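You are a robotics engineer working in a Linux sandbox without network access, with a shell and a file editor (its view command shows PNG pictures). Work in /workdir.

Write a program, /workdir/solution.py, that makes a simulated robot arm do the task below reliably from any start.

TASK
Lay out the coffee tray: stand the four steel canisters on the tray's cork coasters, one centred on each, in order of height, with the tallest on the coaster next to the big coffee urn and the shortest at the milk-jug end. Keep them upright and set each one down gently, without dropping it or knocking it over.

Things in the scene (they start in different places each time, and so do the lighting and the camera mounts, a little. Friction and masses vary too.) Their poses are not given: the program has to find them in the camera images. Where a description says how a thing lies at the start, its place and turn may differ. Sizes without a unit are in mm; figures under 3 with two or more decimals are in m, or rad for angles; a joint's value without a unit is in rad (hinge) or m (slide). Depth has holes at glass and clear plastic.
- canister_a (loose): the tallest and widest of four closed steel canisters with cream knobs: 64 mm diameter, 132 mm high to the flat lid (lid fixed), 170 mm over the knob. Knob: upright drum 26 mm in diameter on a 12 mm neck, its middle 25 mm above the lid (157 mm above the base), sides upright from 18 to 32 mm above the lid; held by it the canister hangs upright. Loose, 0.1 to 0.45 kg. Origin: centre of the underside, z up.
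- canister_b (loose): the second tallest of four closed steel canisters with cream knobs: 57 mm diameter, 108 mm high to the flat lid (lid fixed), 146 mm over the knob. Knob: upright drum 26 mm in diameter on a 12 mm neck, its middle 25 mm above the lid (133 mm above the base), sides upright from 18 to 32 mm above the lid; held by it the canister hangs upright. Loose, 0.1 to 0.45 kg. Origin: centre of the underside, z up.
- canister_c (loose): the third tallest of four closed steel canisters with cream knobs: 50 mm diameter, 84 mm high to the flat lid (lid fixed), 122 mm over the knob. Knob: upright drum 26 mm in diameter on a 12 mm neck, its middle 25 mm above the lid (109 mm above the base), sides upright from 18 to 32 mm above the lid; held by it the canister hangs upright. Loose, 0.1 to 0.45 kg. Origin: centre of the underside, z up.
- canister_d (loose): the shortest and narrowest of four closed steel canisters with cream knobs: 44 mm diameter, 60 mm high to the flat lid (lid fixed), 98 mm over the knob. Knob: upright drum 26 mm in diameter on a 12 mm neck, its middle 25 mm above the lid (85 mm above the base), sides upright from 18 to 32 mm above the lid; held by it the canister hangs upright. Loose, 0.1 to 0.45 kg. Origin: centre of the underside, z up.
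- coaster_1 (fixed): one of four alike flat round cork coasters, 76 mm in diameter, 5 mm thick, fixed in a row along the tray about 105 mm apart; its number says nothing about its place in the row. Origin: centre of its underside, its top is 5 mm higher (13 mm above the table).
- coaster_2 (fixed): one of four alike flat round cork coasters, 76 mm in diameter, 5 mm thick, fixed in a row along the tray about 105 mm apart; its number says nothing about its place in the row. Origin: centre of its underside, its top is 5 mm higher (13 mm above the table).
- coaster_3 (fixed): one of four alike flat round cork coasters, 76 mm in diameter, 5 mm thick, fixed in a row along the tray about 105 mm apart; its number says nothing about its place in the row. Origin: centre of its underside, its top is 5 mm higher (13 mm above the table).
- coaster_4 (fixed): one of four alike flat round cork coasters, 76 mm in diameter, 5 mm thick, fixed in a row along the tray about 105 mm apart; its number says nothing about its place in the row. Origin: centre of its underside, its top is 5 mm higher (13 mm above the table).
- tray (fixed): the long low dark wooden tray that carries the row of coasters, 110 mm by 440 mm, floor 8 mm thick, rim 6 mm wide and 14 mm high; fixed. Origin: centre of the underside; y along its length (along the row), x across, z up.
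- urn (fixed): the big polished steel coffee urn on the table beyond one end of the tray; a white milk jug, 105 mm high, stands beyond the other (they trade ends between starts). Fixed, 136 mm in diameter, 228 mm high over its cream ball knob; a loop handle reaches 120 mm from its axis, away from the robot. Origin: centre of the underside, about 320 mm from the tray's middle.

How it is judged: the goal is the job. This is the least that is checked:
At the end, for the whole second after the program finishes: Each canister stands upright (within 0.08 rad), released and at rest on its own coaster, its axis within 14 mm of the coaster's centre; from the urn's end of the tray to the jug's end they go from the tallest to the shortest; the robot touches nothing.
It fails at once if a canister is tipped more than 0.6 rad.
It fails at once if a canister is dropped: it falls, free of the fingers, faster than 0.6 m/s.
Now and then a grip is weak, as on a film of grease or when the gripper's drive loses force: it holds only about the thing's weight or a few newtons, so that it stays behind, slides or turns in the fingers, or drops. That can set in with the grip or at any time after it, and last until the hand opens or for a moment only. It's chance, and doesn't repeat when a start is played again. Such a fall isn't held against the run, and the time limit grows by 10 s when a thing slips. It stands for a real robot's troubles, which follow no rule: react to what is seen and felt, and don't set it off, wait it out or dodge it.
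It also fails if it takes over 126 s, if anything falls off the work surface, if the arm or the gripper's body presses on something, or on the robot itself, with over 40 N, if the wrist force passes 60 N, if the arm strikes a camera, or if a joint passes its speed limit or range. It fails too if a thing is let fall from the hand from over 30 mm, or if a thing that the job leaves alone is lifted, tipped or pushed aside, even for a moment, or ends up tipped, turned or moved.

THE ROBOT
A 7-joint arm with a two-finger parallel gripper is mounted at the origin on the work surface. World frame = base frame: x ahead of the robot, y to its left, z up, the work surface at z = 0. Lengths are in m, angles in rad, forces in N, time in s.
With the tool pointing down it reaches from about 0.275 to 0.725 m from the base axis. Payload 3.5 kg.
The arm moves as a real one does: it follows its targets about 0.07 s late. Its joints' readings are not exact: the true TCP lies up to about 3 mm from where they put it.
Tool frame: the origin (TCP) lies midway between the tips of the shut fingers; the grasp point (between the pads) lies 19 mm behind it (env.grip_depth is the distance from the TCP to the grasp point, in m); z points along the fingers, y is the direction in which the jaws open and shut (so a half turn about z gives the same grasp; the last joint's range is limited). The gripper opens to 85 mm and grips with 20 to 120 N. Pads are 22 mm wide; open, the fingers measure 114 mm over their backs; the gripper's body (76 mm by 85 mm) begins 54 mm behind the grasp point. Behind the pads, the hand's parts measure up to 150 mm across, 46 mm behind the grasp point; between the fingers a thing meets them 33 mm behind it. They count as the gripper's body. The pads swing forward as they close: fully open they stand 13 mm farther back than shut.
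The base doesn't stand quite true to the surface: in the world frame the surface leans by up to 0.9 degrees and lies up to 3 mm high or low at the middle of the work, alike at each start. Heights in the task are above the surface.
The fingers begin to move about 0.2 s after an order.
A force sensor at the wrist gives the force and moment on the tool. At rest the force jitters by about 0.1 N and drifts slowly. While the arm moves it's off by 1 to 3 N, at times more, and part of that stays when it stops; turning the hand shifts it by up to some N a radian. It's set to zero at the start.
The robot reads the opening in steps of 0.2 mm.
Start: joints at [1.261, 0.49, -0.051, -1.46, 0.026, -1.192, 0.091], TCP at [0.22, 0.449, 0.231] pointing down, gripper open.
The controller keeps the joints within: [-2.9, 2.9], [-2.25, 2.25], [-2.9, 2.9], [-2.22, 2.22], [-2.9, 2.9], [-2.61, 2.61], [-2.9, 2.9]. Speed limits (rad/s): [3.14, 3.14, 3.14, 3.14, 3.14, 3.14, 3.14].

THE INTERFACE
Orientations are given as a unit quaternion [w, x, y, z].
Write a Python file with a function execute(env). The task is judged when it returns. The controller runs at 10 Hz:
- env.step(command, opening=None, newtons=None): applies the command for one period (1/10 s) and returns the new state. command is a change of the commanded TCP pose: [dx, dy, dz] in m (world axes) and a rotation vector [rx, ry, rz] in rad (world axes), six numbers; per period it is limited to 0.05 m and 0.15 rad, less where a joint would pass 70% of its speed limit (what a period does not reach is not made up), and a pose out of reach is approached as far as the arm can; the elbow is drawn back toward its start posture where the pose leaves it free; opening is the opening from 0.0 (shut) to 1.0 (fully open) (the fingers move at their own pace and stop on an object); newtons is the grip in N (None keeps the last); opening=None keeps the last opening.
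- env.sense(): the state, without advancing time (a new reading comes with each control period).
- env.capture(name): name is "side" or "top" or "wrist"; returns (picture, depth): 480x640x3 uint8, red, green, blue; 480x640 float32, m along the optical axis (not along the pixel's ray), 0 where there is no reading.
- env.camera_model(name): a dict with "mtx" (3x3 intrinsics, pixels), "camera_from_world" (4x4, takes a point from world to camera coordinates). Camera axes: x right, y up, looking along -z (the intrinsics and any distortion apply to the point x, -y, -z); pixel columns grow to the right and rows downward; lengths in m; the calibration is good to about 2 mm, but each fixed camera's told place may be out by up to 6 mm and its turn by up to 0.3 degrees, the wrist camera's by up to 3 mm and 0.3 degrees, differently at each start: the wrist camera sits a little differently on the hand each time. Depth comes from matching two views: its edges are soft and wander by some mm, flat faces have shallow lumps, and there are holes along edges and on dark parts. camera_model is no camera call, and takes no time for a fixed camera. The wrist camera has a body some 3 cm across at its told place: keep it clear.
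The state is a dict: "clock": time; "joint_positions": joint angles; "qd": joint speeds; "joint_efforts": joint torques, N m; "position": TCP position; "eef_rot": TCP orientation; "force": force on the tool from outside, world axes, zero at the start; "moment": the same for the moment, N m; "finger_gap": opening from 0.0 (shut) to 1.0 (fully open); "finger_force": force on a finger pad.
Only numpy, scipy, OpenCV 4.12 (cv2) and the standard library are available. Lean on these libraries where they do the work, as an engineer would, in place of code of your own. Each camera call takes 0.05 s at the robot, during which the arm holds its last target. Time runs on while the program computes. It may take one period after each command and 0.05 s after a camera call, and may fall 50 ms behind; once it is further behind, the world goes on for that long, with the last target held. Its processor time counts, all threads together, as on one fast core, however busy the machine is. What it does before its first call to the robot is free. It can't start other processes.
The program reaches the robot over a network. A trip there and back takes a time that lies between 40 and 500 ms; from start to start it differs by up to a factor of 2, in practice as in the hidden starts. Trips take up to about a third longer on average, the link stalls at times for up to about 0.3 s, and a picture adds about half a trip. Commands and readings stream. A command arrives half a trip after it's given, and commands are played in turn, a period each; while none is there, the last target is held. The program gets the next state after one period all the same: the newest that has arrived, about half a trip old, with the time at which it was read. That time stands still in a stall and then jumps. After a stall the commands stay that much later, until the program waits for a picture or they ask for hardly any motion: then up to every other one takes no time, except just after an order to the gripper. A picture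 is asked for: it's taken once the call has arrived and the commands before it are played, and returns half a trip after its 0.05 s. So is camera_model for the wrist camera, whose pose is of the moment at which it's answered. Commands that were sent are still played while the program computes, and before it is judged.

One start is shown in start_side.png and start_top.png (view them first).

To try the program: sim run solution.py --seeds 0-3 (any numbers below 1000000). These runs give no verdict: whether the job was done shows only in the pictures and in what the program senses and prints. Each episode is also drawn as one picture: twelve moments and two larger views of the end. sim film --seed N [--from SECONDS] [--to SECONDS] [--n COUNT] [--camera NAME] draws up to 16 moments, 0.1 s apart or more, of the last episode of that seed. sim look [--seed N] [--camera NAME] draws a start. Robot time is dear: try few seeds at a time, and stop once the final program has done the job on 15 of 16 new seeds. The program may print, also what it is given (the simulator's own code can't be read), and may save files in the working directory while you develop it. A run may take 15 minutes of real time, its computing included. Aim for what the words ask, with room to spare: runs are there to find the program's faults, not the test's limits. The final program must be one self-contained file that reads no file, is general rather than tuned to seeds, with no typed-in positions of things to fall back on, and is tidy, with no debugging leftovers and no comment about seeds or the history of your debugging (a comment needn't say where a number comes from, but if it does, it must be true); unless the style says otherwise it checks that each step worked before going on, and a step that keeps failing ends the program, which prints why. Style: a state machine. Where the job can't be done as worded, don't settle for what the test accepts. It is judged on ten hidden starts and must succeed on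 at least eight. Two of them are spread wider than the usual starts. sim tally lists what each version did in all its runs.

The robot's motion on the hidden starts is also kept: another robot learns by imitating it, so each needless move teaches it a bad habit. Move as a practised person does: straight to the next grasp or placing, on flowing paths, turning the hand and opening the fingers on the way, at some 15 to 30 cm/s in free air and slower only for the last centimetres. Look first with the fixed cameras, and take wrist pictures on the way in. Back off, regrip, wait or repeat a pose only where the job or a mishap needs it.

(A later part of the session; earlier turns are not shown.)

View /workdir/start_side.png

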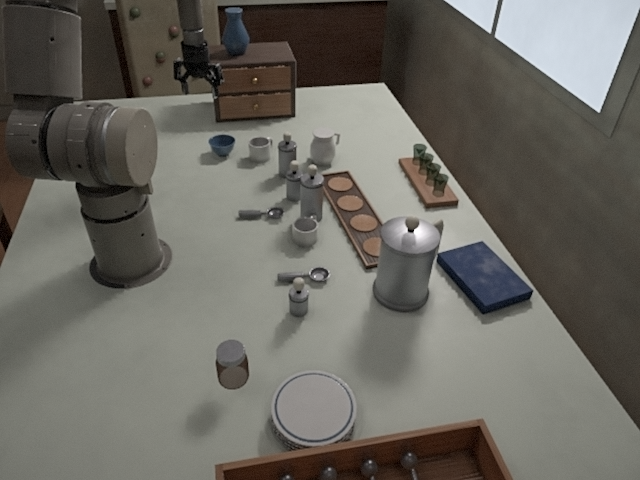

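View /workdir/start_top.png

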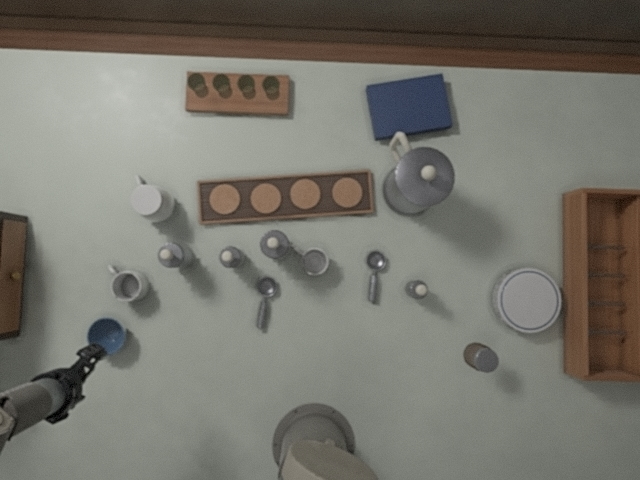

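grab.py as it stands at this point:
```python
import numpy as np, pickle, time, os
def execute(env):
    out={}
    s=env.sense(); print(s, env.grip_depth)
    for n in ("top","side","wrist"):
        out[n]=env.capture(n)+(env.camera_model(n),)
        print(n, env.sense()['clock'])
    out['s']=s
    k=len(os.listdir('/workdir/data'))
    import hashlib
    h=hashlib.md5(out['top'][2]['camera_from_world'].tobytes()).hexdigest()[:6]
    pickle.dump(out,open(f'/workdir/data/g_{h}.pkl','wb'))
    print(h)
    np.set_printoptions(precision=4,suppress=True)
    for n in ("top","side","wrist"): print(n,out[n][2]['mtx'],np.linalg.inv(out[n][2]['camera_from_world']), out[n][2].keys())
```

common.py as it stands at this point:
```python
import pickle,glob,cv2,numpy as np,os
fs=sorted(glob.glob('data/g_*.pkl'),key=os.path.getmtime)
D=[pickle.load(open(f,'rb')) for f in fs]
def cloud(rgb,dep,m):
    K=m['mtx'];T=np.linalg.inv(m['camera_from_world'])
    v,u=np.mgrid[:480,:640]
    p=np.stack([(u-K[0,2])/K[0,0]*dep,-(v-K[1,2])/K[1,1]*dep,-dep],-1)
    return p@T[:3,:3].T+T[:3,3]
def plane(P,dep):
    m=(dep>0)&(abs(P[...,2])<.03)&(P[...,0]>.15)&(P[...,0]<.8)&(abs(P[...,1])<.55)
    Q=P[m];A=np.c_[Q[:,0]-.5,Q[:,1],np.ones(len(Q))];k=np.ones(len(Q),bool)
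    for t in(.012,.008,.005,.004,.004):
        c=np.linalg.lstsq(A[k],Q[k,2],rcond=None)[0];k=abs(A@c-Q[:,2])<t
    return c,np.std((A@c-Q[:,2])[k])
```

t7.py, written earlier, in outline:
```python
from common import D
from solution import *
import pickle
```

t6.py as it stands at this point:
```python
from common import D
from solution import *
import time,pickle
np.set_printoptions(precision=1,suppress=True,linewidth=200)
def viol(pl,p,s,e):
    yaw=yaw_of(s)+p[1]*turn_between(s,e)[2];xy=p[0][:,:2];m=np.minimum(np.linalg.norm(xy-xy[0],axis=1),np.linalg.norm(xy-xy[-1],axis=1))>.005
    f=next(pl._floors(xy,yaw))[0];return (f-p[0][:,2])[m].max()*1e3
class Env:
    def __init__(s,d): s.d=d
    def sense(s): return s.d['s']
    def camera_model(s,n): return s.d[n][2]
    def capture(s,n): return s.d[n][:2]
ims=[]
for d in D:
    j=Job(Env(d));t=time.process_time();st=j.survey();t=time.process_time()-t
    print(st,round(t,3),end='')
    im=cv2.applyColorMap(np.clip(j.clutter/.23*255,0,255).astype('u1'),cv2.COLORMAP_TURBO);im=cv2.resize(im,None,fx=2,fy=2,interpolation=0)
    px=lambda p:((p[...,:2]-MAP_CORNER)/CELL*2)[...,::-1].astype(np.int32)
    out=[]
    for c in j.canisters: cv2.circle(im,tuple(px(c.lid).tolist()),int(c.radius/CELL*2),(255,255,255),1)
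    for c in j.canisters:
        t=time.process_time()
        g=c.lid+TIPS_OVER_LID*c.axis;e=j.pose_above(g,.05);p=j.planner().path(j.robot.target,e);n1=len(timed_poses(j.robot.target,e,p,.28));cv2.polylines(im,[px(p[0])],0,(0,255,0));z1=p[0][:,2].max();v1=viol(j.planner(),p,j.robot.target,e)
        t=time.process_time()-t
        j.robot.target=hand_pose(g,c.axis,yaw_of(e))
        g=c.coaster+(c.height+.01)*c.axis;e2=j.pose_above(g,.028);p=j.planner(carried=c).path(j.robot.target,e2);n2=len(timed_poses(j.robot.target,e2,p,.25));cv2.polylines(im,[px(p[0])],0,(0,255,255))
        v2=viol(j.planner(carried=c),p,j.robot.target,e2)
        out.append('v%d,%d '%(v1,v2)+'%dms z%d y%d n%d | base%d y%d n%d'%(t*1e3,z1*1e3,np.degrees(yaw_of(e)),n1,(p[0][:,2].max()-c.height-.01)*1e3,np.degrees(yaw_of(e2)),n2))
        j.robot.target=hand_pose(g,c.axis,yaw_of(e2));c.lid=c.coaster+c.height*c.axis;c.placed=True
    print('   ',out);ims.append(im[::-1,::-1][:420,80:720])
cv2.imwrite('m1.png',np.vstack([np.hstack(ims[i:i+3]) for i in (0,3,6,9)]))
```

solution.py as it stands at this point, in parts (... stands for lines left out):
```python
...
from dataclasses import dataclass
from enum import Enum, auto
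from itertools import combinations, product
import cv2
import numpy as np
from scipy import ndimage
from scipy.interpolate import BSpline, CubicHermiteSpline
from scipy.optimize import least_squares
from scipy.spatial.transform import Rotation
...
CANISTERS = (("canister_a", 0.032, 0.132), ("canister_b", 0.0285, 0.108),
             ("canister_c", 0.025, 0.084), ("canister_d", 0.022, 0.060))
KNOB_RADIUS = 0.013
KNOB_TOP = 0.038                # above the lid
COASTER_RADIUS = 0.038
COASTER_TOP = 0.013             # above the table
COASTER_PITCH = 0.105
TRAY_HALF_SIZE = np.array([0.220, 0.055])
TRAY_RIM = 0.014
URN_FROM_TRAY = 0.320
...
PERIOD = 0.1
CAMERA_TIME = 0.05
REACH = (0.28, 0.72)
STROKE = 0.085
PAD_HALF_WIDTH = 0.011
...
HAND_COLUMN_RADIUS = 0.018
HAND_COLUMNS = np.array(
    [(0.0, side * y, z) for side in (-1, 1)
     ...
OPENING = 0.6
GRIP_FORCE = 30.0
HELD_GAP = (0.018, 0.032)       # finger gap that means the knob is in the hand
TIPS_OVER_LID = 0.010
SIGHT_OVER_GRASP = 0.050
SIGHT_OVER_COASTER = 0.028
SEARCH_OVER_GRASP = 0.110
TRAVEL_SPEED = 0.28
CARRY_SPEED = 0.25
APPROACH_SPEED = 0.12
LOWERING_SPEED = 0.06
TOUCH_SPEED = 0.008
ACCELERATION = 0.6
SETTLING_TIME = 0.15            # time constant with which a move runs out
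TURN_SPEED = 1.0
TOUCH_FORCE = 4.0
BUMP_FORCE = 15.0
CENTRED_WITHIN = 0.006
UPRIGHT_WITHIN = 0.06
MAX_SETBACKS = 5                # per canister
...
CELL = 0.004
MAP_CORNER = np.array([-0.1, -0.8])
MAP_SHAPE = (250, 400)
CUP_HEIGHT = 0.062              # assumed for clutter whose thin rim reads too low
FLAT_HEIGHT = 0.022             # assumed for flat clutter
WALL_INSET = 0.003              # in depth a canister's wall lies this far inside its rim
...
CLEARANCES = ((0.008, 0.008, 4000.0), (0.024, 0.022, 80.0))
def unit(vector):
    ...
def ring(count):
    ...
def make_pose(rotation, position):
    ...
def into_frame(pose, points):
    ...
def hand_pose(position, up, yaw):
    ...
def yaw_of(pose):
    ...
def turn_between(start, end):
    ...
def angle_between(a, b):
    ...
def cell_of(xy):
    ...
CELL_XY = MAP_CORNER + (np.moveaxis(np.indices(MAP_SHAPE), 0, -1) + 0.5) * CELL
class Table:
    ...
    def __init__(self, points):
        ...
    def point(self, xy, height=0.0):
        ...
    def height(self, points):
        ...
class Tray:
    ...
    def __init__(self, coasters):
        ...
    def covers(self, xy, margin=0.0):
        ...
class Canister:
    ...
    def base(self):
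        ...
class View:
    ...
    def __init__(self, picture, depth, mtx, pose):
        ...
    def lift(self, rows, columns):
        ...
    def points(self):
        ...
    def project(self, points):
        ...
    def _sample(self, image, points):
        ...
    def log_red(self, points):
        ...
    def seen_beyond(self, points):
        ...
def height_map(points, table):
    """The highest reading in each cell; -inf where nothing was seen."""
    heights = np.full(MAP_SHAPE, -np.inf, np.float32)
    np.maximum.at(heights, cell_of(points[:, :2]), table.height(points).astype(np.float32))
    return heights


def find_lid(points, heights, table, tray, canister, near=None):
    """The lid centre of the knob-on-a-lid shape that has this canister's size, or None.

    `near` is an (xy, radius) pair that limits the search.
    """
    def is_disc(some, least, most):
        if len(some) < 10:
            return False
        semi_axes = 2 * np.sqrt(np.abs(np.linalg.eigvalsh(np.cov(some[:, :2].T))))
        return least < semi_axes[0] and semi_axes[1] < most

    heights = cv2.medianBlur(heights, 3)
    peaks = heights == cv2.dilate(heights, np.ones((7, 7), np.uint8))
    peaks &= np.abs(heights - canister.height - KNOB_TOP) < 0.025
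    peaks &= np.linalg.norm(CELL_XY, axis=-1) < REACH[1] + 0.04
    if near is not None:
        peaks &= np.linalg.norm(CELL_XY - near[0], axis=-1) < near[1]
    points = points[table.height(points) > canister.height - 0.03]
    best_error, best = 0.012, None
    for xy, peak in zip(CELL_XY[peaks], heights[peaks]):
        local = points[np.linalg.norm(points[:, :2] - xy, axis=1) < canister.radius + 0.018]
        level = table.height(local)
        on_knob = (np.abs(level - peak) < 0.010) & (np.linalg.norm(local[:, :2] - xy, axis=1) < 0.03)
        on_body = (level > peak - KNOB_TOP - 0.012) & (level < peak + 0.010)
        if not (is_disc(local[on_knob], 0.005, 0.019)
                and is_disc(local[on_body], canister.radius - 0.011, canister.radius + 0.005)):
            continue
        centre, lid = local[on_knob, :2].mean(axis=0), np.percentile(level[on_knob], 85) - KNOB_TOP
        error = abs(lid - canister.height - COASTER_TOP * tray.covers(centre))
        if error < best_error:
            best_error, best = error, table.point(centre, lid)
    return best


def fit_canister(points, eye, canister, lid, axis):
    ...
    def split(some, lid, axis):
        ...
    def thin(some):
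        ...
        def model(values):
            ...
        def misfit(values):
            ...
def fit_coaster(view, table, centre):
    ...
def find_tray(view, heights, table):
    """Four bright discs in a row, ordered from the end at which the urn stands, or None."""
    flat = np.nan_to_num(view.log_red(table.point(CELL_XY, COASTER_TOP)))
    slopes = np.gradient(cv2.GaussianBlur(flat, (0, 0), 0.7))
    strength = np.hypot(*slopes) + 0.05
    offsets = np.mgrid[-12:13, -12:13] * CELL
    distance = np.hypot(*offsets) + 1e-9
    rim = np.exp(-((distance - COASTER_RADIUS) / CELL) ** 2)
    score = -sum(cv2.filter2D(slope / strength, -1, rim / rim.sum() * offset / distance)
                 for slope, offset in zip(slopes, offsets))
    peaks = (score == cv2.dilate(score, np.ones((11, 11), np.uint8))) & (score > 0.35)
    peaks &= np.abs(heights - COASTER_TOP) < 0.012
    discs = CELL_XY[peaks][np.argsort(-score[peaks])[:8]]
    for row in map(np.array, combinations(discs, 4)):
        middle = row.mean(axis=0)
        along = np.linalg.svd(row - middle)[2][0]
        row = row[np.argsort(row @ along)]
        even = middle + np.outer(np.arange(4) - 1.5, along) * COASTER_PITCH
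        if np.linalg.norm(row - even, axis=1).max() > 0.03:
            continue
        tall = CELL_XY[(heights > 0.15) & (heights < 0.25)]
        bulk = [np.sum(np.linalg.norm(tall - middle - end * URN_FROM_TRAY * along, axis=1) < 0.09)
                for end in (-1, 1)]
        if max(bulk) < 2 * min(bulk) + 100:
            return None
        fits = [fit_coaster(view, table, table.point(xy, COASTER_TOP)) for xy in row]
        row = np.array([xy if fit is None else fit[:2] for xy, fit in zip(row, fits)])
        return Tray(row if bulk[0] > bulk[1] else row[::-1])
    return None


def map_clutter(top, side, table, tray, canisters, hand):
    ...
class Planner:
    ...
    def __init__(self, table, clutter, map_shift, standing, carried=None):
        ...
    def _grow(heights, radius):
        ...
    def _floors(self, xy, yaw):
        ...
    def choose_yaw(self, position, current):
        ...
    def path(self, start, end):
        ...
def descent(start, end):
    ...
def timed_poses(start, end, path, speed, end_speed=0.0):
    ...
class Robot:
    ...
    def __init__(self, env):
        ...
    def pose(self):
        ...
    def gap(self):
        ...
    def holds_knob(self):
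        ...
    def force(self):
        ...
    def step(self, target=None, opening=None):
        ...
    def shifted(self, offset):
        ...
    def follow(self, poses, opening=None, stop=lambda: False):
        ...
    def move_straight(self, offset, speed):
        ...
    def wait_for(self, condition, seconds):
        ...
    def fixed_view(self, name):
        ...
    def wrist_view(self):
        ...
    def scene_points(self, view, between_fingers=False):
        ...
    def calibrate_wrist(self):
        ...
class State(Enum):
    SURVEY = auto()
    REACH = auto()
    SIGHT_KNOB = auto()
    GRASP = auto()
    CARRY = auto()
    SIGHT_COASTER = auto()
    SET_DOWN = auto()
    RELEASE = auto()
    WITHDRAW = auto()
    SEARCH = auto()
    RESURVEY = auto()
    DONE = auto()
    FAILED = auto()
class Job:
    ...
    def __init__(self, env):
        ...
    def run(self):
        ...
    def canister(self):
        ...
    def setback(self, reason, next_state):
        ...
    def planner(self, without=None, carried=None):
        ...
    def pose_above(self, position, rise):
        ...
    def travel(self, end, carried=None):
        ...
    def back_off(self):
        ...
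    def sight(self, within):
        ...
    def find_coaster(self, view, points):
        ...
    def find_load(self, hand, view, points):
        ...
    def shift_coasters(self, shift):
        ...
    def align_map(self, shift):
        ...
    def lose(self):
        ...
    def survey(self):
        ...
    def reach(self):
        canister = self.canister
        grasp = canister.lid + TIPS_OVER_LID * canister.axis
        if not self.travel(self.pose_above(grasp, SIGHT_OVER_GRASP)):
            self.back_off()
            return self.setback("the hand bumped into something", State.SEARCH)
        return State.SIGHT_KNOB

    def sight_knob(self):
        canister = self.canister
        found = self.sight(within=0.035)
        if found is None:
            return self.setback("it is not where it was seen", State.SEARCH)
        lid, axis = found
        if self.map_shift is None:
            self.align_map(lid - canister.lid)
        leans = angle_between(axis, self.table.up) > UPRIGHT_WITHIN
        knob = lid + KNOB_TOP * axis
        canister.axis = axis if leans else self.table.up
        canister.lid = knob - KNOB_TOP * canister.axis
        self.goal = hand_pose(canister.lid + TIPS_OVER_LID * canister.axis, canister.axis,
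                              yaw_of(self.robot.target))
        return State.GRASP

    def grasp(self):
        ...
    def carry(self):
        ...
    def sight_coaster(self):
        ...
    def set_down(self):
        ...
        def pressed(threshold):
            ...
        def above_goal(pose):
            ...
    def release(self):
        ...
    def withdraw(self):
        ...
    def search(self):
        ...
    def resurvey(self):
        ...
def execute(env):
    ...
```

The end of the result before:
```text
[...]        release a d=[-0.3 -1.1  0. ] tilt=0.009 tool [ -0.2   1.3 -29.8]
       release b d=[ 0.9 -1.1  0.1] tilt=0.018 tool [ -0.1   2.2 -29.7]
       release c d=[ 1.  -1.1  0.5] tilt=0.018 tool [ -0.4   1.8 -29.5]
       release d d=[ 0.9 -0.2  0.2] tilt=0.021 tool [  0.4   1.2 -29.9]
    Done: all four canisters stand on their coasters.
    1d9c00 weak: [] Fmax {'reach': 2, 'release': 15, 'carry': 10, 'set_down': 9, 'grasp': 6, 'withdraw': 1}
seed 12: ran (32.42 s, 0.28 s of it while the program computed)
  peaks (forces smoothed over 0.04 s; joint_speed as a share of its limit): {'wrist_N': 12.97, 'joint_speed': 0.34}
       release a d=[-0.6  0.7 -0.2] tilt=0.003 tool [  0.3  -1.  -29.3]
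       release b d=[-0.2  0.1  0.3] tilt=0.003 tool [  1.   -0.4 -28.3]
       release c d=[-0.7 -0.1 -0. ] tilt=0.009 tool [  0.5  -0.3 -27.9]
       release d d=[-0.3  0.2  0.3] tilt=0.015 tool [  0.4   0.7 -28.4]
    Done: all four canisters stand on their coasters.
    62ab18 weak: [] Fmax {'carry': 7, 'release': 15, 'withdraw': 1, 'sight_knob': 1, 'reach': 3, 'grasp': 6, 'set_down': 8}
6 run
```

```bash
cd /workdir; sed -i 's/    peaks &= np.abs(heights - COASTER_TOP) < 0.012/    peaks \&= heights < COASTER_TOP + 0.015/' solution.py; sim run grab.py --seeds 100-123 >/dev/null; sed -i 's/^for d in D:/for d in D[12:]:/; s/for i in (0,3,6,9)/for i in range(0,24,4)/; s/ims\[i:i+3\]/ims[i:i+4]/; s/\[:420,80:720\]/[20:330,150:650]/' t6.py; OMP_NUM_THREADS=1 python3 t6.py; cat > t9.py <<'E'
from common import D
from t7 import *
L=[]
for d in D:
    v=View(*d['top'][:2],d['top'][2]['mtx'],np.linalg.inv(d['top'][2]['camera_from_world']));p=v.points();L+=list(feats(p,Table(p[::23])))
L=[f for f in L if abs(f[4]).max()<14 and f[3][1]<22 and np.hypot(*f[1])<760]
A=np.array([[*f[1],f[2],*f[3],*f[4]] for f in L]);print(len(L),len(D),A.min(0),A.max(0))
E
python3 t9.py 2>/dev/null
```

View /workdir/m1.png

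```text
State.REACH 0.176    ['v-15,-9 48ms z225 y52 n13 | base37 y35 n20', 'v-13,-8 42ms z208 y10 n21 | base90 y38 n21', 'v-10,-11 49ms z184 y-1 n25 | base45 y-35 n22', 'v-15,-9 47ms z161 y-11 n17 | base68 y-18 n20']
State.REACH 0.15    ['v-14,-8 42ms z225 y23 n30 | base41 y6 n15', 'v-16,-13 38ms z208 y2 n17 | base42 y11 n14', 'v-11,-8 38ms z183 y22 n23 | base36 y42 n19', 'v-15,-4 39ms z159 y42 n18 | base87 y29 n22']
State.REACH 0.135    ['v-14,-9 39ms z225 y30 n26 | base35 y20 n14', 'v-14,-7 40ms z205 y21 n17 | base34 y46 n18', 'v-13,-18 40ms z181 y11 n20 | base44 y-14 n18', 'v-13,-9 37ms z157 y-24 n20 | base34 y-18 n16']
State.REACH 0.146    ['v-14,-14 38ms z225 y19 n32 | base41 y1 n13', 'v-8,-13 39ms z211 y22 n30 | base40 y23 n28', 'v-10,-13 37ms z187 y0 n21 | base87 y28 n26', 'v-13,-14 38ms z162 y26 n21 | base45 y17 n18']
State.REACH 0.151    ['v-14,-19 39ms z225 y45 n17 | base90 y13 n29', 'v-15,-13 40ms z216 y-10 n16 | base53 y-41 n17', 'v-15,-12 39ms z191 y-25 n16 | base94 y-31 n19', 'v-15,-4 39ms z166 y-5 n18 | base47 y24 n14']
State.REACH 0.146    ['v-14,-13 37ms z225 y42 n19 | base38 y10 n26', 'v-15,-16 37ms z209 y-16 n18 | base38 y-58 n20', 'v-8,-5 38ms z184 y-12 n27 | base38 y16 n23', 'v-16,-6 37ms z160 y35 n15 | base38 y21 n17']
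State.REACH 0.149    ['v-14,-12 36ms z225 y9 n37 | base93 y3 n26', 'v-11,-11 39ms z207 y16 n22 | base36 y30 n18', 'v-15,-13 39ms z183 y10 n16 | base35 y40 n19', 'v-15,-5 39ms z158 y22 n18 | base42 y23 n20']
State.REACH 0.149    ['v-14,-11 38ms z225 y40 n19 | base39 y32 n15', 'v-8,-9 36ms z209 y4 n27 | base46 y40 n25', 'v-13,-7 37ms z185 y17 n19 | base43 y8 n16', 'v-13,-6 37ms z161 y6 n20 | base68 y-14 n24']
State.REACH 0.142    ['v-14,-10 39ms z225 y38 n21 | base52 y26 n13', 'v-15,-19 36ms z223 y15 n18 | base59 y30 n16', 'v-10,-15 38ms z200 y-4 n25 | base54 y25 n23', 'v-10,-11 39ms z176 y31 n23 | base70 y10 n26']
State.REACH 0.153    ['v-14,-14 38ms z225 y53 n12 | base49 y20 n31', 'v-13,-8 37ms z220 y19 n21 | base49 y21 n17', 'v-15,-15 37ms z196 y4 n18 | base101 y25 n23', 'v-10,-4 38ms z171 y2 n21 | base48 y13 n25']
State.REACH 0.157    ['v-14,-7 38ms z225 y20 n32 | base35 y15 n21', 'v-14,-14 43ms z206 y18 n16 | base35 y27 n18', 'v-10,-3 38ms z182 y-5 n24 | base45 y-21 n19', 'v-8,-8 38ms z158 y10 n27 | base66 y-33 n32']
State.REACH 0.149    ['v-14,-16 39ms z225 y23 n29 | base54 y-4 n16', 'v-15,-11 39ms z217 y-1 n18 | base46 y-29 n14', 'v-15,-7 38ms z193 y-9 n19 | base50 y-6 n15', 'v-13,-7 41ms z168 y11 n21 | base45 y28 n16']
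State.REACH 0.16    ['v-14,-18 41ms z225 y11 n33 | base96 y14 n33', 'v-15,-11 41ms z216 y11 n18 | base50 y18 n15', 'v-15,-12 41ms z192 y25 n19 | base95 y12 n24', 'v-16,-19 43ms z168 y1 n15 | base50 y15 n13']
State.REACH 0.141    ['v-15,-13 42ms z225 y53 n13 | base47 y31 n24', 'v-15,-16 40ms z212 y21 n17 | base41 y48 n18', 'v-15,-14 40ms z188 y13 n17 | base41 y17 n14', 'v-15,-10 40ms z164 y-4 n17 | base42 y-41 n15']
State.REACH 0.146    ['v-14,-14 41ms z225 y40 n14 | base47 y31 n18', 'v-15,-7 40ms z211 y22 n17 | base41 y38 n14', 'v-13,-9 37ms z188 y10 n19 | base48 y-23 n16', 'v-10,-8 37ms z164 y-33 n23 | base51 y-24 n20']
State.REACH 0.142    ['v-14,-11 39ms z225 y40 n19 | base41 y21 n16', 'v-10,-19 38ms z211 y32 n24 | base87 y28 n31', 'v-14,-9 38ms z188 y9 n16 | base42 y-34 n16', 'v-13,-6 38ms z164 y-35 n20 | base42 y-30 n17']
State.REACH 0.144    ['v-14,-8 38ms z225 y42 n18 | base41 y26 n16', 'v-15,-19 36ms z211 y10 n17 | base48 y34 n15', 'v-11,-8 38ms z188 y-2 n24 | base41 y-17 n21', 'v-13,-14 38ms z164 y-4 n19 | base98 y-30 n23']
State.REACH 0.144    ['v-14,-11 37ms z225 y48 n20 | base40 y27 n20', 'v-15,-12 36ms z211 y14 n17 | base40 y27 n14', 'v-15,-6 36ms z187 y-13 n19 | base40 y-37 n15', 'v-16,-13 36ms z164 y-31 n17 | base40 y-37 n13']
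State.REACH 0.136    ['v-14,-13 37ms z225 y39 n20 | base46 y23 n16', 'v-16,-18 36ms z217 y13 n16 | base96 y35 n18', 'v-13,-14 37ms z193 y16 n20 | base94 y-12 n26', 'v-15,-10 39ms z169 y17 n18 | base47 y-11 n14']
State.REACH 0.151    ['v-14,-9 35ms z225 y49 n17 | base35 y23 n21', 'v-10,-8 40ms z206 y-9 n23 | base148 y16 n31', 'v-16,-16 40ms z182 y6 n16 | base118 y13 n22', 'v-16,-18 41ms z158 y13 n16 | base43 y21 n19']
State.REACH 0.152    ['v-14,-8 44ms z225 y39 n20 | base36 y20 n16', 'v-15,-7 39ms z206 y3 n19 | base36 y23 n16', 'v-13,-10 39ms z183 y-10 n22 | base37 y-37 n18', 'v-13,-8 40ms z159 y-14 n20 | base67 y-20 n23']
State.REACH 0.153    ['v-14,-13 42ms z225 y25 n27 | base43 y17 n16', 'v-11,-16 39ms z215 y-8 n26 | base44 y-30 n22', 'v-10,-16 38ms z191 y2 n25 | base125 y-22 n32', 'v-13,-8 39ms z167 y-8 n20 | base75 y-30 n24']
State.REACH 0.152    ['v-14,-15 37ms z225 y46 n19 | base40 y22 n18', 'v-13,-8 37ms z210 y0 n20 | base40 y-46 n17', 'v-13,-9 37ms z187 y-38 n20 | base41 y-26 n15', 'v-13,-9 38ms z164 y-11 n20 | base42 y-35 n23']
State.REACH 0.163    ['v-14,-10 40ms z225 y49 n16 | base45 y36 n14', 'v-15,-13 41ms z215 y21 n18 | base45 y22 n13', 'v-13,-11 40ms z191 y3 n20 | base45 y30 n15', 'v-10,-10 36ms z167 y-6 n24 | base50 y-31 n20']
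145 36 [ -27.7 -395.8  -13.3    0.     0.   -10.1   -7.4] [571.2 717.7   1.3  11.5  15.2  -1.7   9.8]
```

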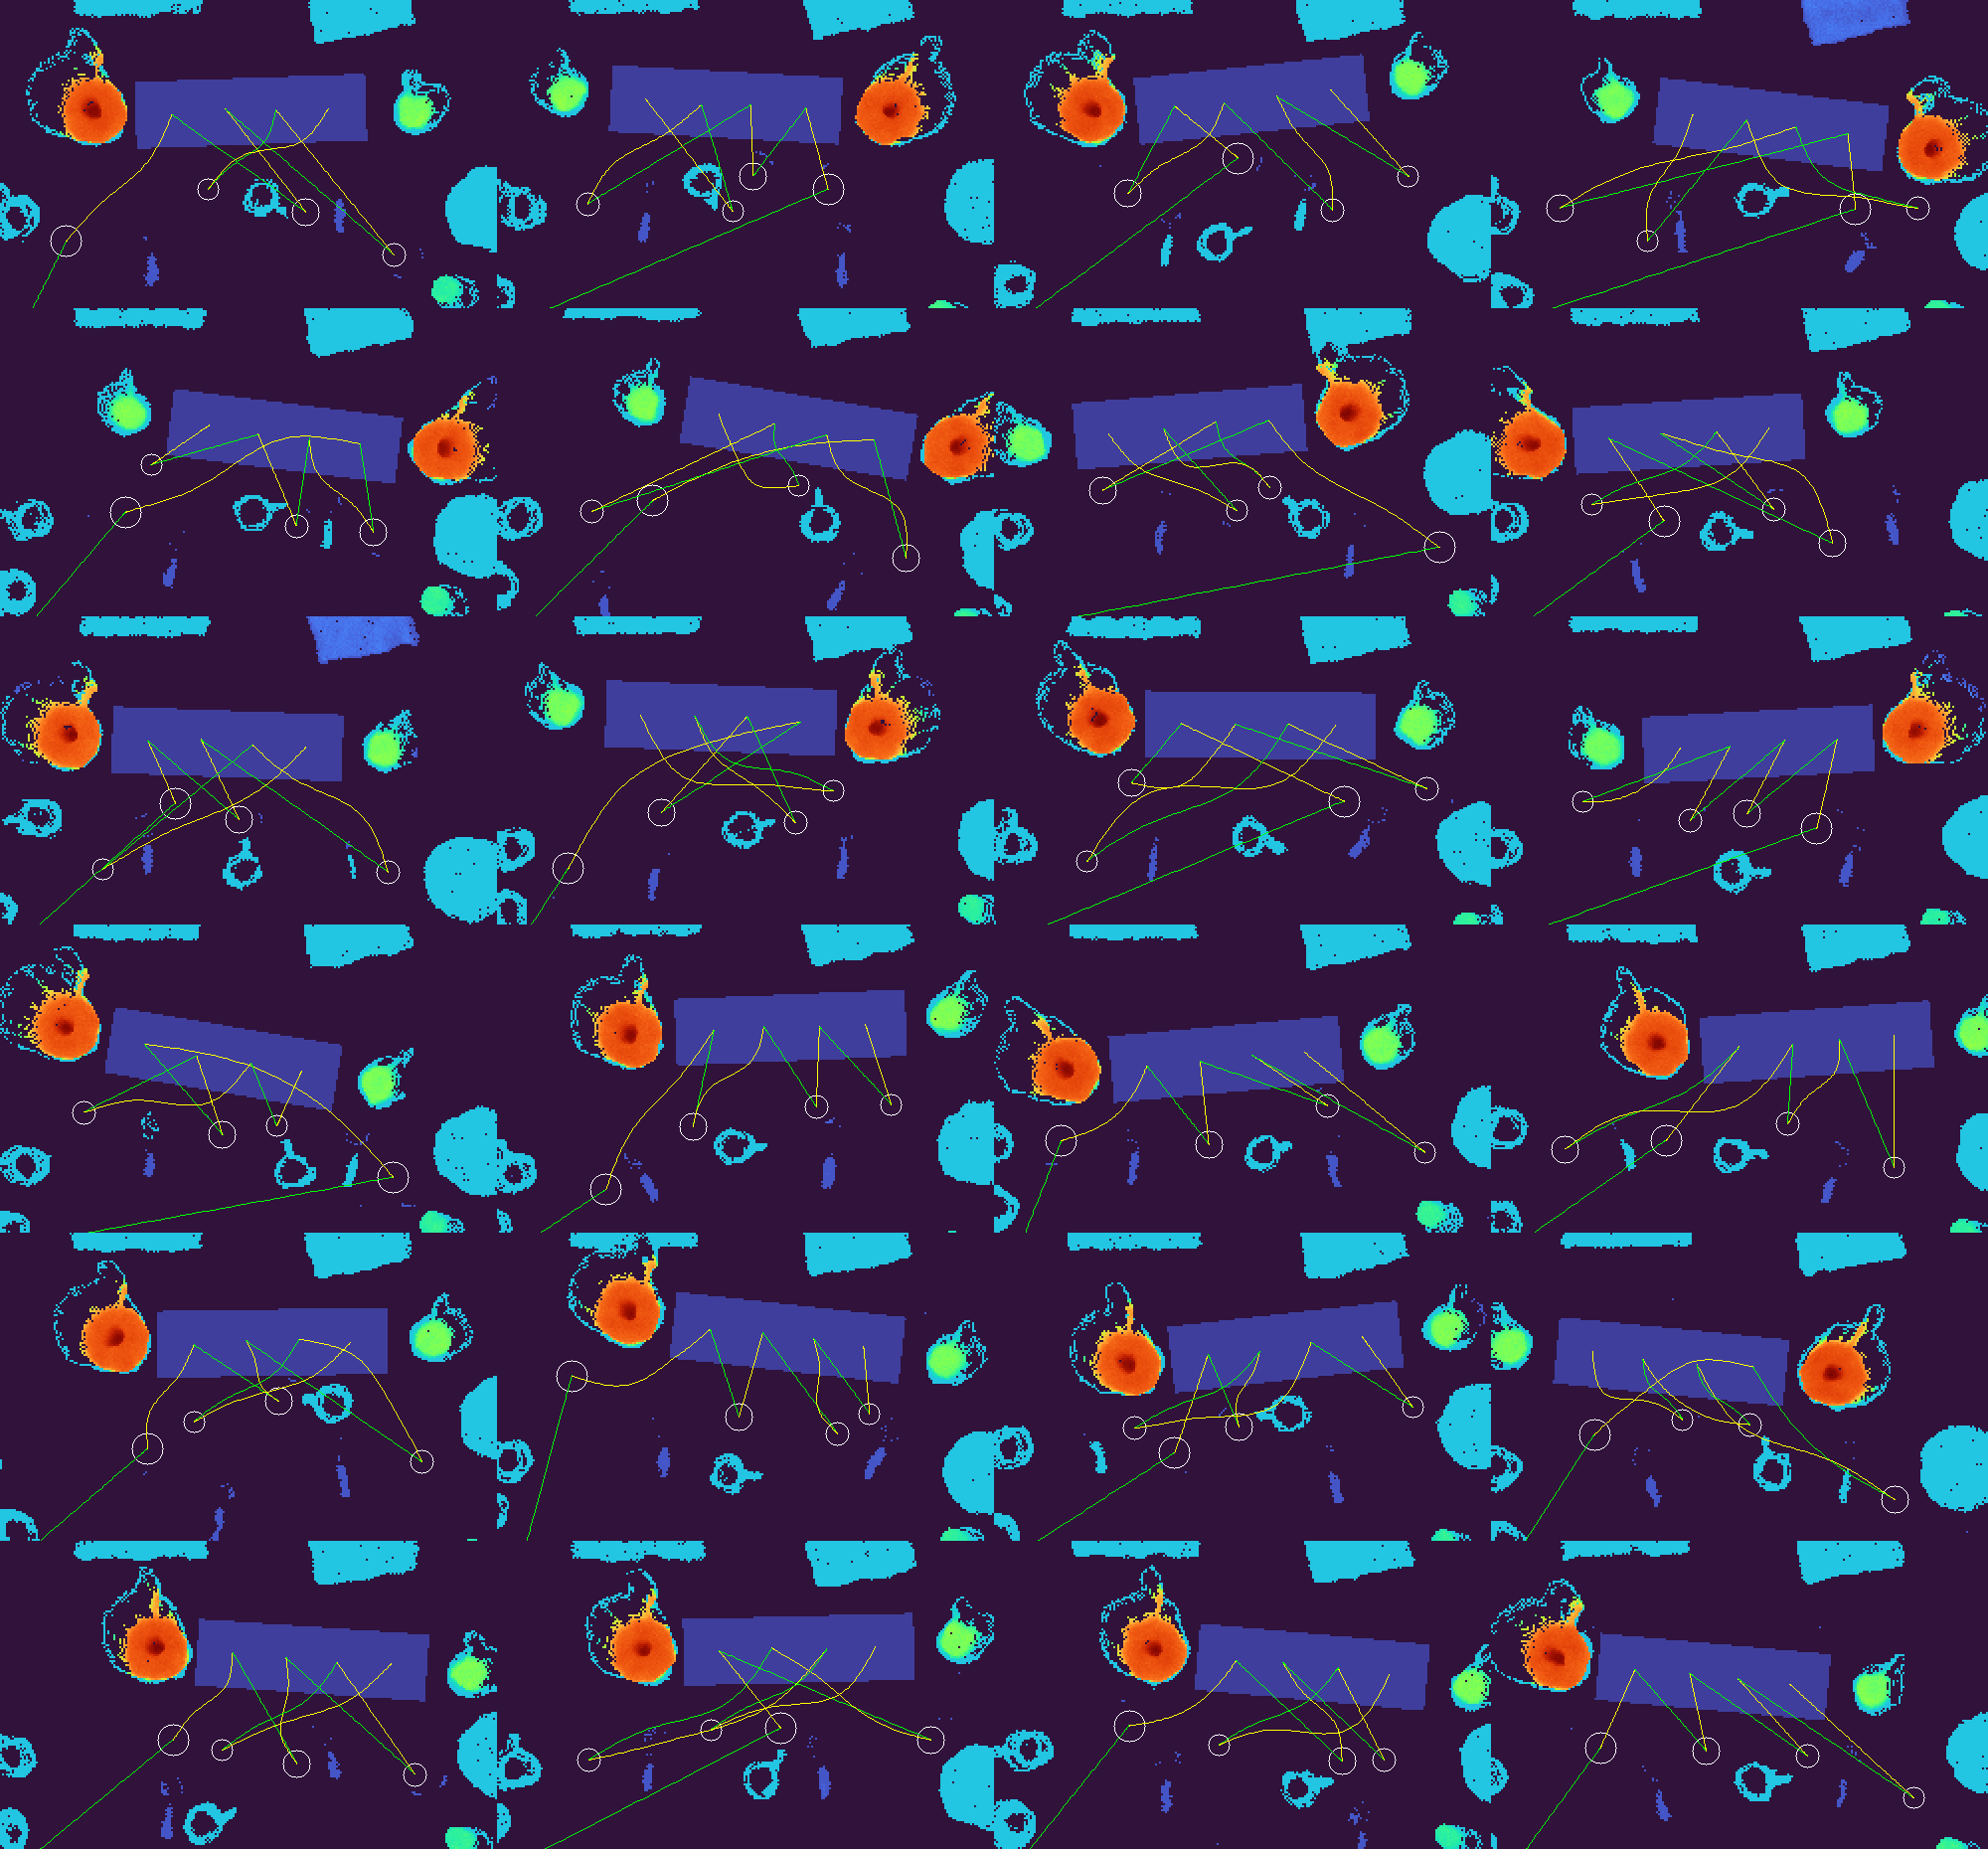

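```bash
cd /workdir; python3 - <<'E'
s=open('solution.py').read()
a=s.index('    def is_disc');b=s.index('    heights = cv2.medianBlur')
s=s[:a]+s[b:]
s=s.replace('''def find_lid(''','''def is_disc(points, least, most):
    """Whether points cover, in plan, an ellipse with both semi-axes in this range."""
    if len(points) < 10:
        return False
    semi_axes = 2 * np.sqrt(np.abs(np.linalg.eigvalsh(np.cov(points[:, :2].T))))
    return least < semi_axes[0] and semi_axes[1] < most


def find_lid(''',1)
a=s.index('        local = points[np.linalg.norm(points[:, :2] - xy');b=s.index('        error = abs(lid')
s=s[:a]+'''        local = points[np.linalg.norm(points[:, :2] - xy, axis=1) < canister.radius + 0.025]
        level = table.height(local)
        on_knob = (np.abs(level - peak) < 0.010) & (np.linalg.norm(local[:, :2] - xy, axis=1) < 0.03)
        if not is_disc(local[on_knob], 0.004, 0.019):
            continue
        centre, lid = local[on_knob, :2].mean(axis=0), np.percentile(level[on_knob], 85) - KNOB_TOP
        upper = local[level > lid - 0.015]
        on_body = np.linalg.norm(upper[:, :2] - centre, axis=1) < canister.radius + 0.005
        if on_body.mean() < 0.5 or not is_disc(upper[on_body], 0.5 * canister.radius, np.inf):
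            continue
'''+s[b:]
s=s.replace('''limits the search.
    """
''','''limits the search.
    """
''')
open('solution.py','w').write(s)
E
cat > t10.py <<'E'
from common import D
from solution import *
import glob,pickle
def TT(s): return make_pose(Rotation.from_quat(s['eef_rot'],scalar_first=True).as_matrix(),s['position'])
import t7
bad=0
for d in D:
    v=View(*d['top'][:2],d['top'][2]['mtx'],np.linalg.inv(d['top'][2]['camera_from_world']));p=v.points();t=Table(p[::23]);h=height_map(p,t);tr=find_tray(v,h,t)
    ref={f[0]:f[1]/1e3 for f in t7.feats(p,t) if abs(f[4]).max()<14 and 5<f[3][1]<22 and np.hypot(*f[1])<760}
    for c in CANISTERS:
        l=find_lid(p,h,t,tr,Canister(*c))
        if l is None or np.linalg.norm(l[:2]-ref[c[0][-1]])>.004: bad+=1;print('top',c,l)
n=0
for f in glob.glob('data/r_*.pkl'):
    log,pics,fits,mount,K,mt,ms=pickle.load(open(f,'rb'))
    v=View(*pics[0][2],mt['mtx'],np.linalg.inv(mt['camera_from_world']));p=v.points();t=Table(p[::23]);tr=find_tray(v,height_map(p,t),t)
    for i,name,R,H,r in fits:
        st,_,im,s=pics[i]
        if st not in('sight_knob','search'): continue
        rb=Robot.__new__(Robot);rb.state=s;rb.wrist_mount=mount;p=rb.scene_points(View(*im,K,TT(s)@mount))
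        l=find_lid(p,height_map(p,t),t,tr,Canister(name,R,H),near=(r[0][:2],.2));n+=1
        if l is None or np.linalg.norm(l-r[0])>.004: bad+=1;print(f,st,name,l,r[0])
print(len(D),n,bad)
E
python3 t10.py 2>&1 | grep -v -i -E "warn|c \*=|cov|avg|ret" ; python3 -m pyflakes solution.py 2>&1 | head -3; awk 'length>105' solution.py; sed -n '/^class Robot/,$p' solution.py
```

```text
data/r_5f9219.pkl sight_knob canister_c [ 0.6 -0.1  0.1] [ 0.5 -0.1  0.1]
36 56 1
    on_hand = (np.linalg.norm(points[..., :2] - hand[:2], axis=-1) < 0.09) & (points[..., 2] > hand[2] - 0.03)
class Robot:
    """Keeps the commanded pose and the wrist camera's place on the hand."""

    def __init__(self, env):
        self.env = env
        self.state = env.sense()
        self.target = self.pose
        self.last_move = np.zeros(3)
        model = env.camera_model("wrist")
        self.wrist_mtx = model["mtx"]
        self.wrist_mount = np.linalg.inv(model["camera_from_world"] @ self.pose)

    @property
    def pose(self):
        w, x, y, z = self.state["eef_rot"]
        return make_pose(Rotation.from_quat([x, y, z, w]).as_matrix(), self.state["position"])

    @property
    def gap(self):
        return self.state["finger_gap"] * STROKE

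    @property
    def holds_knob(self):
        return HELD_GAP[0] < self.gap < HELD_GAP[1]

    @property
    def force(self):
        return np.array(self.state["force"])

    def step(self, target=None, opening=None):
        target = self.target if target is None else target
        self.last_move = (target - self.target)[:3, 3]
        command = np.r_[self.last_move, turn_between(self.target, target)]
        self.state = self.env.step(command, opening=opening, newtons=GRIP_FORCE)
        self.target = target

    def shifted(self, offset):
        return make_pose(self.target[:3, :3], self.target[:3, 3] + offset)

    def follow(self, poses, opening=None, stop=lambda: False):
        """Play poses in turn; False if `stop` ended that early."""
        for pose in poses:
            self.step(pose, opening)
            if stop():
                return False
        return True

    def move_straight(self, offset, speed):
        end = self.shifted(offset)
        self.follow(timed_poses(self.target, end, descent(self.target, end), speed))

    def wait_for(self, condition, seconds):
        for _ in range(round(seconds / PERIOD)):
            if condition():
                break
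            self.step()
        return condition()

    def fixed_view(self, name):
        model = self.env.camera_model(name)
        return View(*self.env.capture(name), model["mtx"], np.linalg.inv(model["camera_from_world"]))

    def wrist_view(self):
        """A wrist picture. The arm rests for it, which shows any drift of the commanded pose."""
        before = self.state
        picture, depth = self.env.capture("wrist")
        self.state = self.env.sense()
        pose = self.pose
        earlier = CAMERA_TIME / max(self.state["clock"] - before["clock"], PERIOD)
        settling = np.clip(before["position"] - self.state["position"], -0.005, 0.005)
        at_exposure = make_pose(pose[:3, :3], pose[:3, 3] + earlier * settling)
        drifted = (np.linalg.norm((pose - self.target)[:3, 3]) > 0.003
                   or np.linalg.norm(turn_between(self.target, pose)) > 0.008)
        if drifted:
            self.wait_for(lambda: np.abs(self.state["qd"]).max() < 0.03, 0.5)
            self.target = self.pose
        return View(picture, depth, self.wrist_mtx, at_exposure @ self.wrist_mount)

    def scene_points(self, view, between_fingers=False):
        """The points of a wrist view, without the hand and its soft edges.

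        What lies above the fingertips is kept only if wanted, and only between the pads.
        """
        rows, columns = np.indices(view.depth.shape)[:, ::2, ::2]
        local = View(None, view.depth, view.mtx, self.wrist_mount).lift(rows, columns)
        hand = local[..., 2] < 0.002
        if between_fingers:
            hand &= (local[..., 2] < -0.045) | (np.abs(local[..., 1]) > self.gap / 2 + 0.001)
        hand = ndimage.binary_dilation(hand, iterations=2 if between_fingers else 4)
        keep = ~hand & np.isfinite(local[..., 2])
        return view.lift(rows[keep], columns[keep])

    def calibrate_wrist(self):
        """Correct the camera's told place by where it sees the open fingers' pads."""
        view = View(*self.env.capture("wrist"), self.wrist_mtx, self.wrist_mount)
        x, y, z = view.points().T
        pads = (z > -0.040) & (z < -0.018) & (np.abs(x) < 0.025)
        left, right = y[pads & (y < 0)], y[pads & (y > 0)]
        if min(len(left), len(right)) > 500:
            error = np.array([np.percentile(x[pads], 85) - PAD_HALF_WIDTH,
                              (np.percentile(left, 90) + np.percentile(right, 10)) / 2])
            self.wrist_mount[:2, 3] -= np.clip(error, -0.004, 0.004)


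# ------------------------------------------------------- the state machine

class State(Enum):
    SURVEY = auto()
    REACH = auto()
    SIGHT_KNOB = auto()
    GRASP = auto()
    CARRY = auto()
    SIGHT_COASTER = auto()
    SET_DOWN = auto()
    RELEASE = auto()
    WITHDRAW = auto()
    SEARCH = auto()
    RESURVEY = auto()
    DONE = auto()
    FAILED = auto()


class Job:
    """Each state is a method that does one step, checks it and returns the next state."""

    def __init__(self, env):
        self.robot = Robot(env)
        self.canisters = [Canister(*size) for size in CANISTERS]
        self.lookout = self.robot.pose      # where the arm hides nothing from the fixed cameras
        self.table = self.tray = self.clutter = None
        self.map_shift = None               # from the top camera's frame to the hand's
        self.goal = None                    # the pose in which the next descent ends

    def run(self):
        state = State.SURVEY
        while state not in (State.DONE, State.FAILED):
            state = getattr(self, state.name.lower())()
        if state is State.DONE:
            print("Done: all four canisters stand on their coasters.")

    @property
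    def canister(self):
        """The one being worked on: the tallest that is not yet in place."""
        return next((canister for canister in self.canisters if not canister.placed), None)

    def setback(self, reason, next_state):
        canister = self.canister
        canister.setbacks += 1
        if canister.setbacks > MAX_SETBACKS:
            print(f"Giving up at {canister.name}: {reason}.")
            return State.FAILED
        print(f"{self.robot.state['clock']:.1f} s, {canister.name}: {reason}; trying again.")
        return next_state

    def planner(self, without=None, carried=None):
        standing = [canister for canister in self.canisters if canister not in (without, carried)]
        shift = np.zeros(2) if self.map_shift is None else self.map_shift
        return Planner(self.table, self.clutter, shift, standing, carried)

    def pose_above(self, position, rise):
        """An upright pose over `position`, turned so that the hand is clear down there."""
        yaw = self.planner(without=self.canister).choose_yaw(position, yaw_of(self.robot.target))
        return hand_pose(position + rise * self.table.up, self.table.up, yaw)

    def travel(self, end, carried=None):
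        """Move to `end` over the clutter; False if the load was lost or the hand was bumped."""
        robot = self.robot
        start, bump = robot.target, np.linalg.norm(robot.force) + BUMP_FORCE
        poses = timed_poses(start, end, self.planner(carried=carried).path(start, end),
                            CARRY_SPEED if carried else TRAVEL_SPEED)
        return robot.follow(poses, None if carried else OPENING,
                            stop=lambda: np.linalg.norm(robot.force) > bump
                            or (carried and not robot.holds_knob))

    def back_off(self):
        """Take the pressure off whatever was touched and rise clear of it."""
        robot = self.robot
        robot.step(robot.shifted((robot.pose - robot.target)[:3, 3]))
        robot.move_straight(0.02 * self.table.up, APPROACH_SPEED)

    def sight(self, within):
        """Find the canister in a wrist picture, `within` some distance of its last place."""
        canister = self.canister
        view = self.robot.wrist_view()
        points = self.robot.scene_points(view)
        lid = find_lid(points, height_map(points, self.table), self.table, self.tray, canister,
                       near=(canister.lid[:2], within))
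        if lid is None:
            return None
        return fit_canister(points, view.pose[:3, 3], canister, lid, self.table.up)

    def find_coaster(self, view, points):
        """The top of the canister's coaster; the earlier estimate stands where it is hidden."""
        table, centre = self.table, self.canister.coaster
        near = points[np.linalg.norm(points - centre, axis=1) < 0.15]
        levels = table.height(near)
        apart = np.linalg.norm(near[:, None, :2] - self.tray.coasters, axis=-1).min(axis=1)
        on_cork = (apart < COASTER_RADIUS - 0.005) & (np.abs(levels - table.height(centre)) < 0.012)
        if on_cork.sum() > 50:
            centre = table.point(centre[:2], np.median(levels[on_cork]))
        refined = fit_coaster(view, table, centre)
        return centre if refined is None else refined

    def find_load(self, hand, view, points):
        """Lid centre and axis of the canister in the hand, however far it has slid, or None."""
        local = into_frame(hand, points)
        knob = local[(np.abs(local[:, :2]) < 0.009).all(axis=1) & (local[:, 2] < 0.005), 2]
        if len(knob) < 100:
            return None
        hanging = hand[:3, 3] + (np.percentile(knob, 25) + KNOB_TOP) * hand[:3, 2], -hand[:3, 2]
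        return fit_canister(points, view.pose[:3, 3], self.canister, *hanging) or hanging

    def shift_coasters(self, shift):
        self.tray.coasters += shift[:2]
        for canister in self.canisters:
            if not canister.placed:
                canister.coaster = canister.coaster + shift

    def align_map(self, shift):
        """Move all that the top camera found by its error, as the wrist camera shows it."""
        self.map_shift = shift[:2]
        self.shift_coasters(shift)
        for canister in self.canisters:
            canister.lid = canister.lid + shift

    def lose(self):
        """The knob has left the fingers: brake, rising clear of it, and look for it."""
        robot, canister = self.robot, self.canister
        here = robot.pose[:2, 3]
        if np.linalg.norm(here - canister.lid[:2]) > 0.015:
            canister.lid = self.table.point(here, canister.height)
            next_state = State.SEARCH
        else:
            next_state = State.REACH
        drift = robot.last_move * [1, 1, 0]
        for share in (0.6, 0.25):
            robot.step(robot.shifted(share * drift + 0.008 * self.table.up), OPENING)
        return self.setback("it slipped out of the fingers", next_state)

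    # The usual course.

    def survey(self):
        robot = self.robot
        top, side = robot.fixed_view("top"), robot.fixed_view("side")
        points = top.points()
        self.table = Table(points[::23])
        heights = height_map(points, self.table)
        self.tray = find_tray(top, heights, self.table)
        if self.tray is None:
            return self.setback("the coasters and the urn were not found", State.SURVEY)
        for canister, coaster in zip(self.canisters, self.tray.coasters):
            canister.coaster = self.table.point(coaster, COASTER_TOP)
            canister.lid = find_lid(points, heights, self.table, self.tray, canister)
            canister.axis = self.table.up
            if canister.lid is None:
                return self.setback(f"{canister.name} was not found", State.SURVEY)
        self.clutter = map_clutter(top, side, self.table, self.tray, self.canisters, robot.pose[:3, 3])
        robot.calibrate_wrist()
        return State.REACH

    def reach(self):
        canister = self.canister
        grasp = canister.lid + TIPS_OVER_LID * canister.axis
        if not self.travel(self.pose_above(grasp, SIGHT_OVER_GRASP)):
            self.back_off()
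            return self.setback("the hand bumped into something", State.SEARCH)
        return State.SIGHT_KNOB

    def sight_knob(self):
        canister = self.canister
        found = self.sight(within=0.035)
        if found is None:
            return self.setback("it is not where it was seen", State.SEARCH)
        lid, axis = found
        if self.map_shift is None:
            self.align_map(lid - canister.lid)
        leans = angle_between(axis, self.table.up) > UPRIGHT_WITHIN
        knob = lid + KNOB_TOP * axis
        canister.axis = axis if leans else self.table.up
        canister.lid = knob - KNOB_TOP * canister.axis
        self.goal = hand_pose(canister.lid + TIPS_OVER_LID * canister.axis, canister.axis,
                              yaw_of(self.robot.target))
        return State.GRASP

    def grasp(self):
        robot = self.robot
        start, resting = robot.target, robot.force
        poses = timed_poses(start, self.goal, descent(start, self.goal), APPROACH_SPEED)
        if not robot.follow(poses[:-2], stop=lambda: robot.force[2] - resting[2] > BUMP_FORCE):
            self.back_off()
            return self.setback("the fingers met something on the way down", State.SEARCH)
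        robot.follow(poses[-2:], opening=0.0)
        firm = robot.wait_for(lambda: robot.state["finger_force"] > 0.6 * GRIP_FORCE, 1.2)
        if not (firm and robot.holds_knob):
            robot.step(opening=OPENING)
            robot.wait_for(lambda: robot.gap > 0.8 * OPENING * STROKE, 1.2)
            return self.setback("no firm grip on the knob", State.REACH)
        return State.CARRY

    def carry(self):
        canister = self.canister
        placing = canister.coaster + (canister.height + TIPS_OVER_LID) * self.table.up
        if self.travel(self.pose_above(placing, SIGHT_OVER_COASTER), carried=canister):
            return State.SIGHT_COASTER
        if not self.robot.holds_knob:
            return self.lose()
        self.back_off()
        return self.setback("it bumped into something", State.CARRY)

    def sight_coaster(self):
        robot, canister, table = self.robot, self.canister, self.table
        view = robot.wrist_view()
        hand = view.pose @ np.linalg.inv(robot.wrist_mount)
        points = robot.scene_points(view, between_fingers=True)
        held = self.find_load(hand, view, points) if robot.holds_knob else None
        if held is None:
            return self.lose()
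        canister.lid, canister.axis = held
        self.shift_coasters(self.find_coaster(view, points) - canister.coaster)
        # A canister that has turned in the fingers is righted about its base.
        righting = np.eye(3)
        if angle_between(canister.axis, table.up) > UPRIGHT_WITHIN:
            righting = Rotation.align_vectors(table.up, canister.axis)[0].as_matrix()
        else:
            canister.lid += KNOB_TOP * (canister.axis - table.up)
            canister.axis = table.up
        self.goal = make_pose(righting @ hand[:3, :3],
                              canister.coaster + righting @ (hand[:3, 3] - canister.base))
        return State.SET_DOWN

    def set_down(self):
        """Lower to just above the coaster, then creep down until it takes the weight."""
        robot, up = self.robot, self.table.up
        loads = [robot.force @ up]

        def pressed(threshold):
            loads.append(robot.force @ up)
            return loads[-1] - np.median(loads) > threshold or not robot.holds_knob

        def above_goal(pose):
            return (pose - self.goal)[:3, 3] @ up

        start, near = robot.target, make_pose(self.goal[:3, :3], self.goal[:3, 3] + 0.002 * up)
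        poses = timed_poses(start, near, descent(start, near), LOWERING_SPEED, TOUCH_SPEED)
        if robot.follow(poses, stop=lambda: pressed(2 * TOUCH_FORCE)):
            for _ in range(20):
                if pressed(TOUCH_FORCE) or above_goal(robot.target) < -0.004:
                    break
                lagging = above_goal(robot.pose) - above_goal(robot.target) > 0.003
                robot.step(None if lagging else robot.shifted(-TOUCH_SPEED * PERIOD * up))
        if not robot.holds_knob:
            return self.lose()
        if above_goal(robot.pose) > 0.006:
            self.back_off()
            return self.setback("it touched down too early", State.SIGHT_COASTER)
        return State.RELEASE

    def release(self):
        robot, canister, table = self.robot, self.canister, self.table
        pressed_in = np.clip((robot.pose - robot.target)[:3, 3] @ table.up, 0.0, 0.003)
        robot.step(robot.shifted(0.7 * pressed_in * table.up), OPENING)
        if not robot.wait_for(lambda: robot.gap > 2 * KNOB_RADIUS + 0.002, 1.5):
            return self.setback("the fingers did not open", State.RELEASE)
        view = robot.wrist_view()
        canister.lid, canister.axis = canister.coaster + canister.height * table.up, table.up
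        found = fit_canister(robot.scene_points(view, between_fingers=True), view.pose[:3, 3],
                             canister, canister.lid, canister.axis)
        if found is None:
            return self.setback("it is not standing on its coaster", State.SEARCH)
        lid, axis = found
        if (np.linalg.norm(lid - canister.lid) > CENTRED_WITHIN
                or angle_between(axis, table.up) > UPRIGHT_WITHIN):
            canister.lid = lid
            return self.setback("it stands askew or off centre", State.REACH)
        canister.placed = True
        return State.REACH if self.canister else State.WITHDRAW

    def withdraw(self):
        self.robot.move_straight(0.07 * self.table.up, TRAVEL_SPEED)
        return State.DONE

    # After a mishap.

    def search(self):
        """Look down from higher up on the place where the canister was lost."""
        canister = self.canister
        over = self.table.point(canister.lid[:2], canister.height + TIPS_OVER_LID + SEARCH_OVER_GRASP)
        self.travel(hand_pose(over, self.table.up, yaw_of(self.robot.target)))
        found = self.sight(within=0.2)
        if found is None:
            return State.RESURVEY
        canister.lid, canister.axis = found
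        return State.REACH

    def resurvey(self):
        """Clear the top camera's view and look for the canister all over the table."""
        canister = self.canister
        self.travel(self.lookout)
        points = self.robot.fixed_view("top").points()
        table = Table(points[::23])
        lid = find_lid(points, height_map(points, table), table, self.tray, canister)
        if lid is None:
            print(f"Giving up: {canister.name} is not standing upright anywhere in view.")
            return State.FAILED
        shift = 0.0 if self.map_shift is None else self.map_shift
        canister.lid, canister.axis = self.table.point(lid[:2] + shift, table.height(lid)), self.table.up
        return State.REACH


def execute(env):
    Job(env).run()
```

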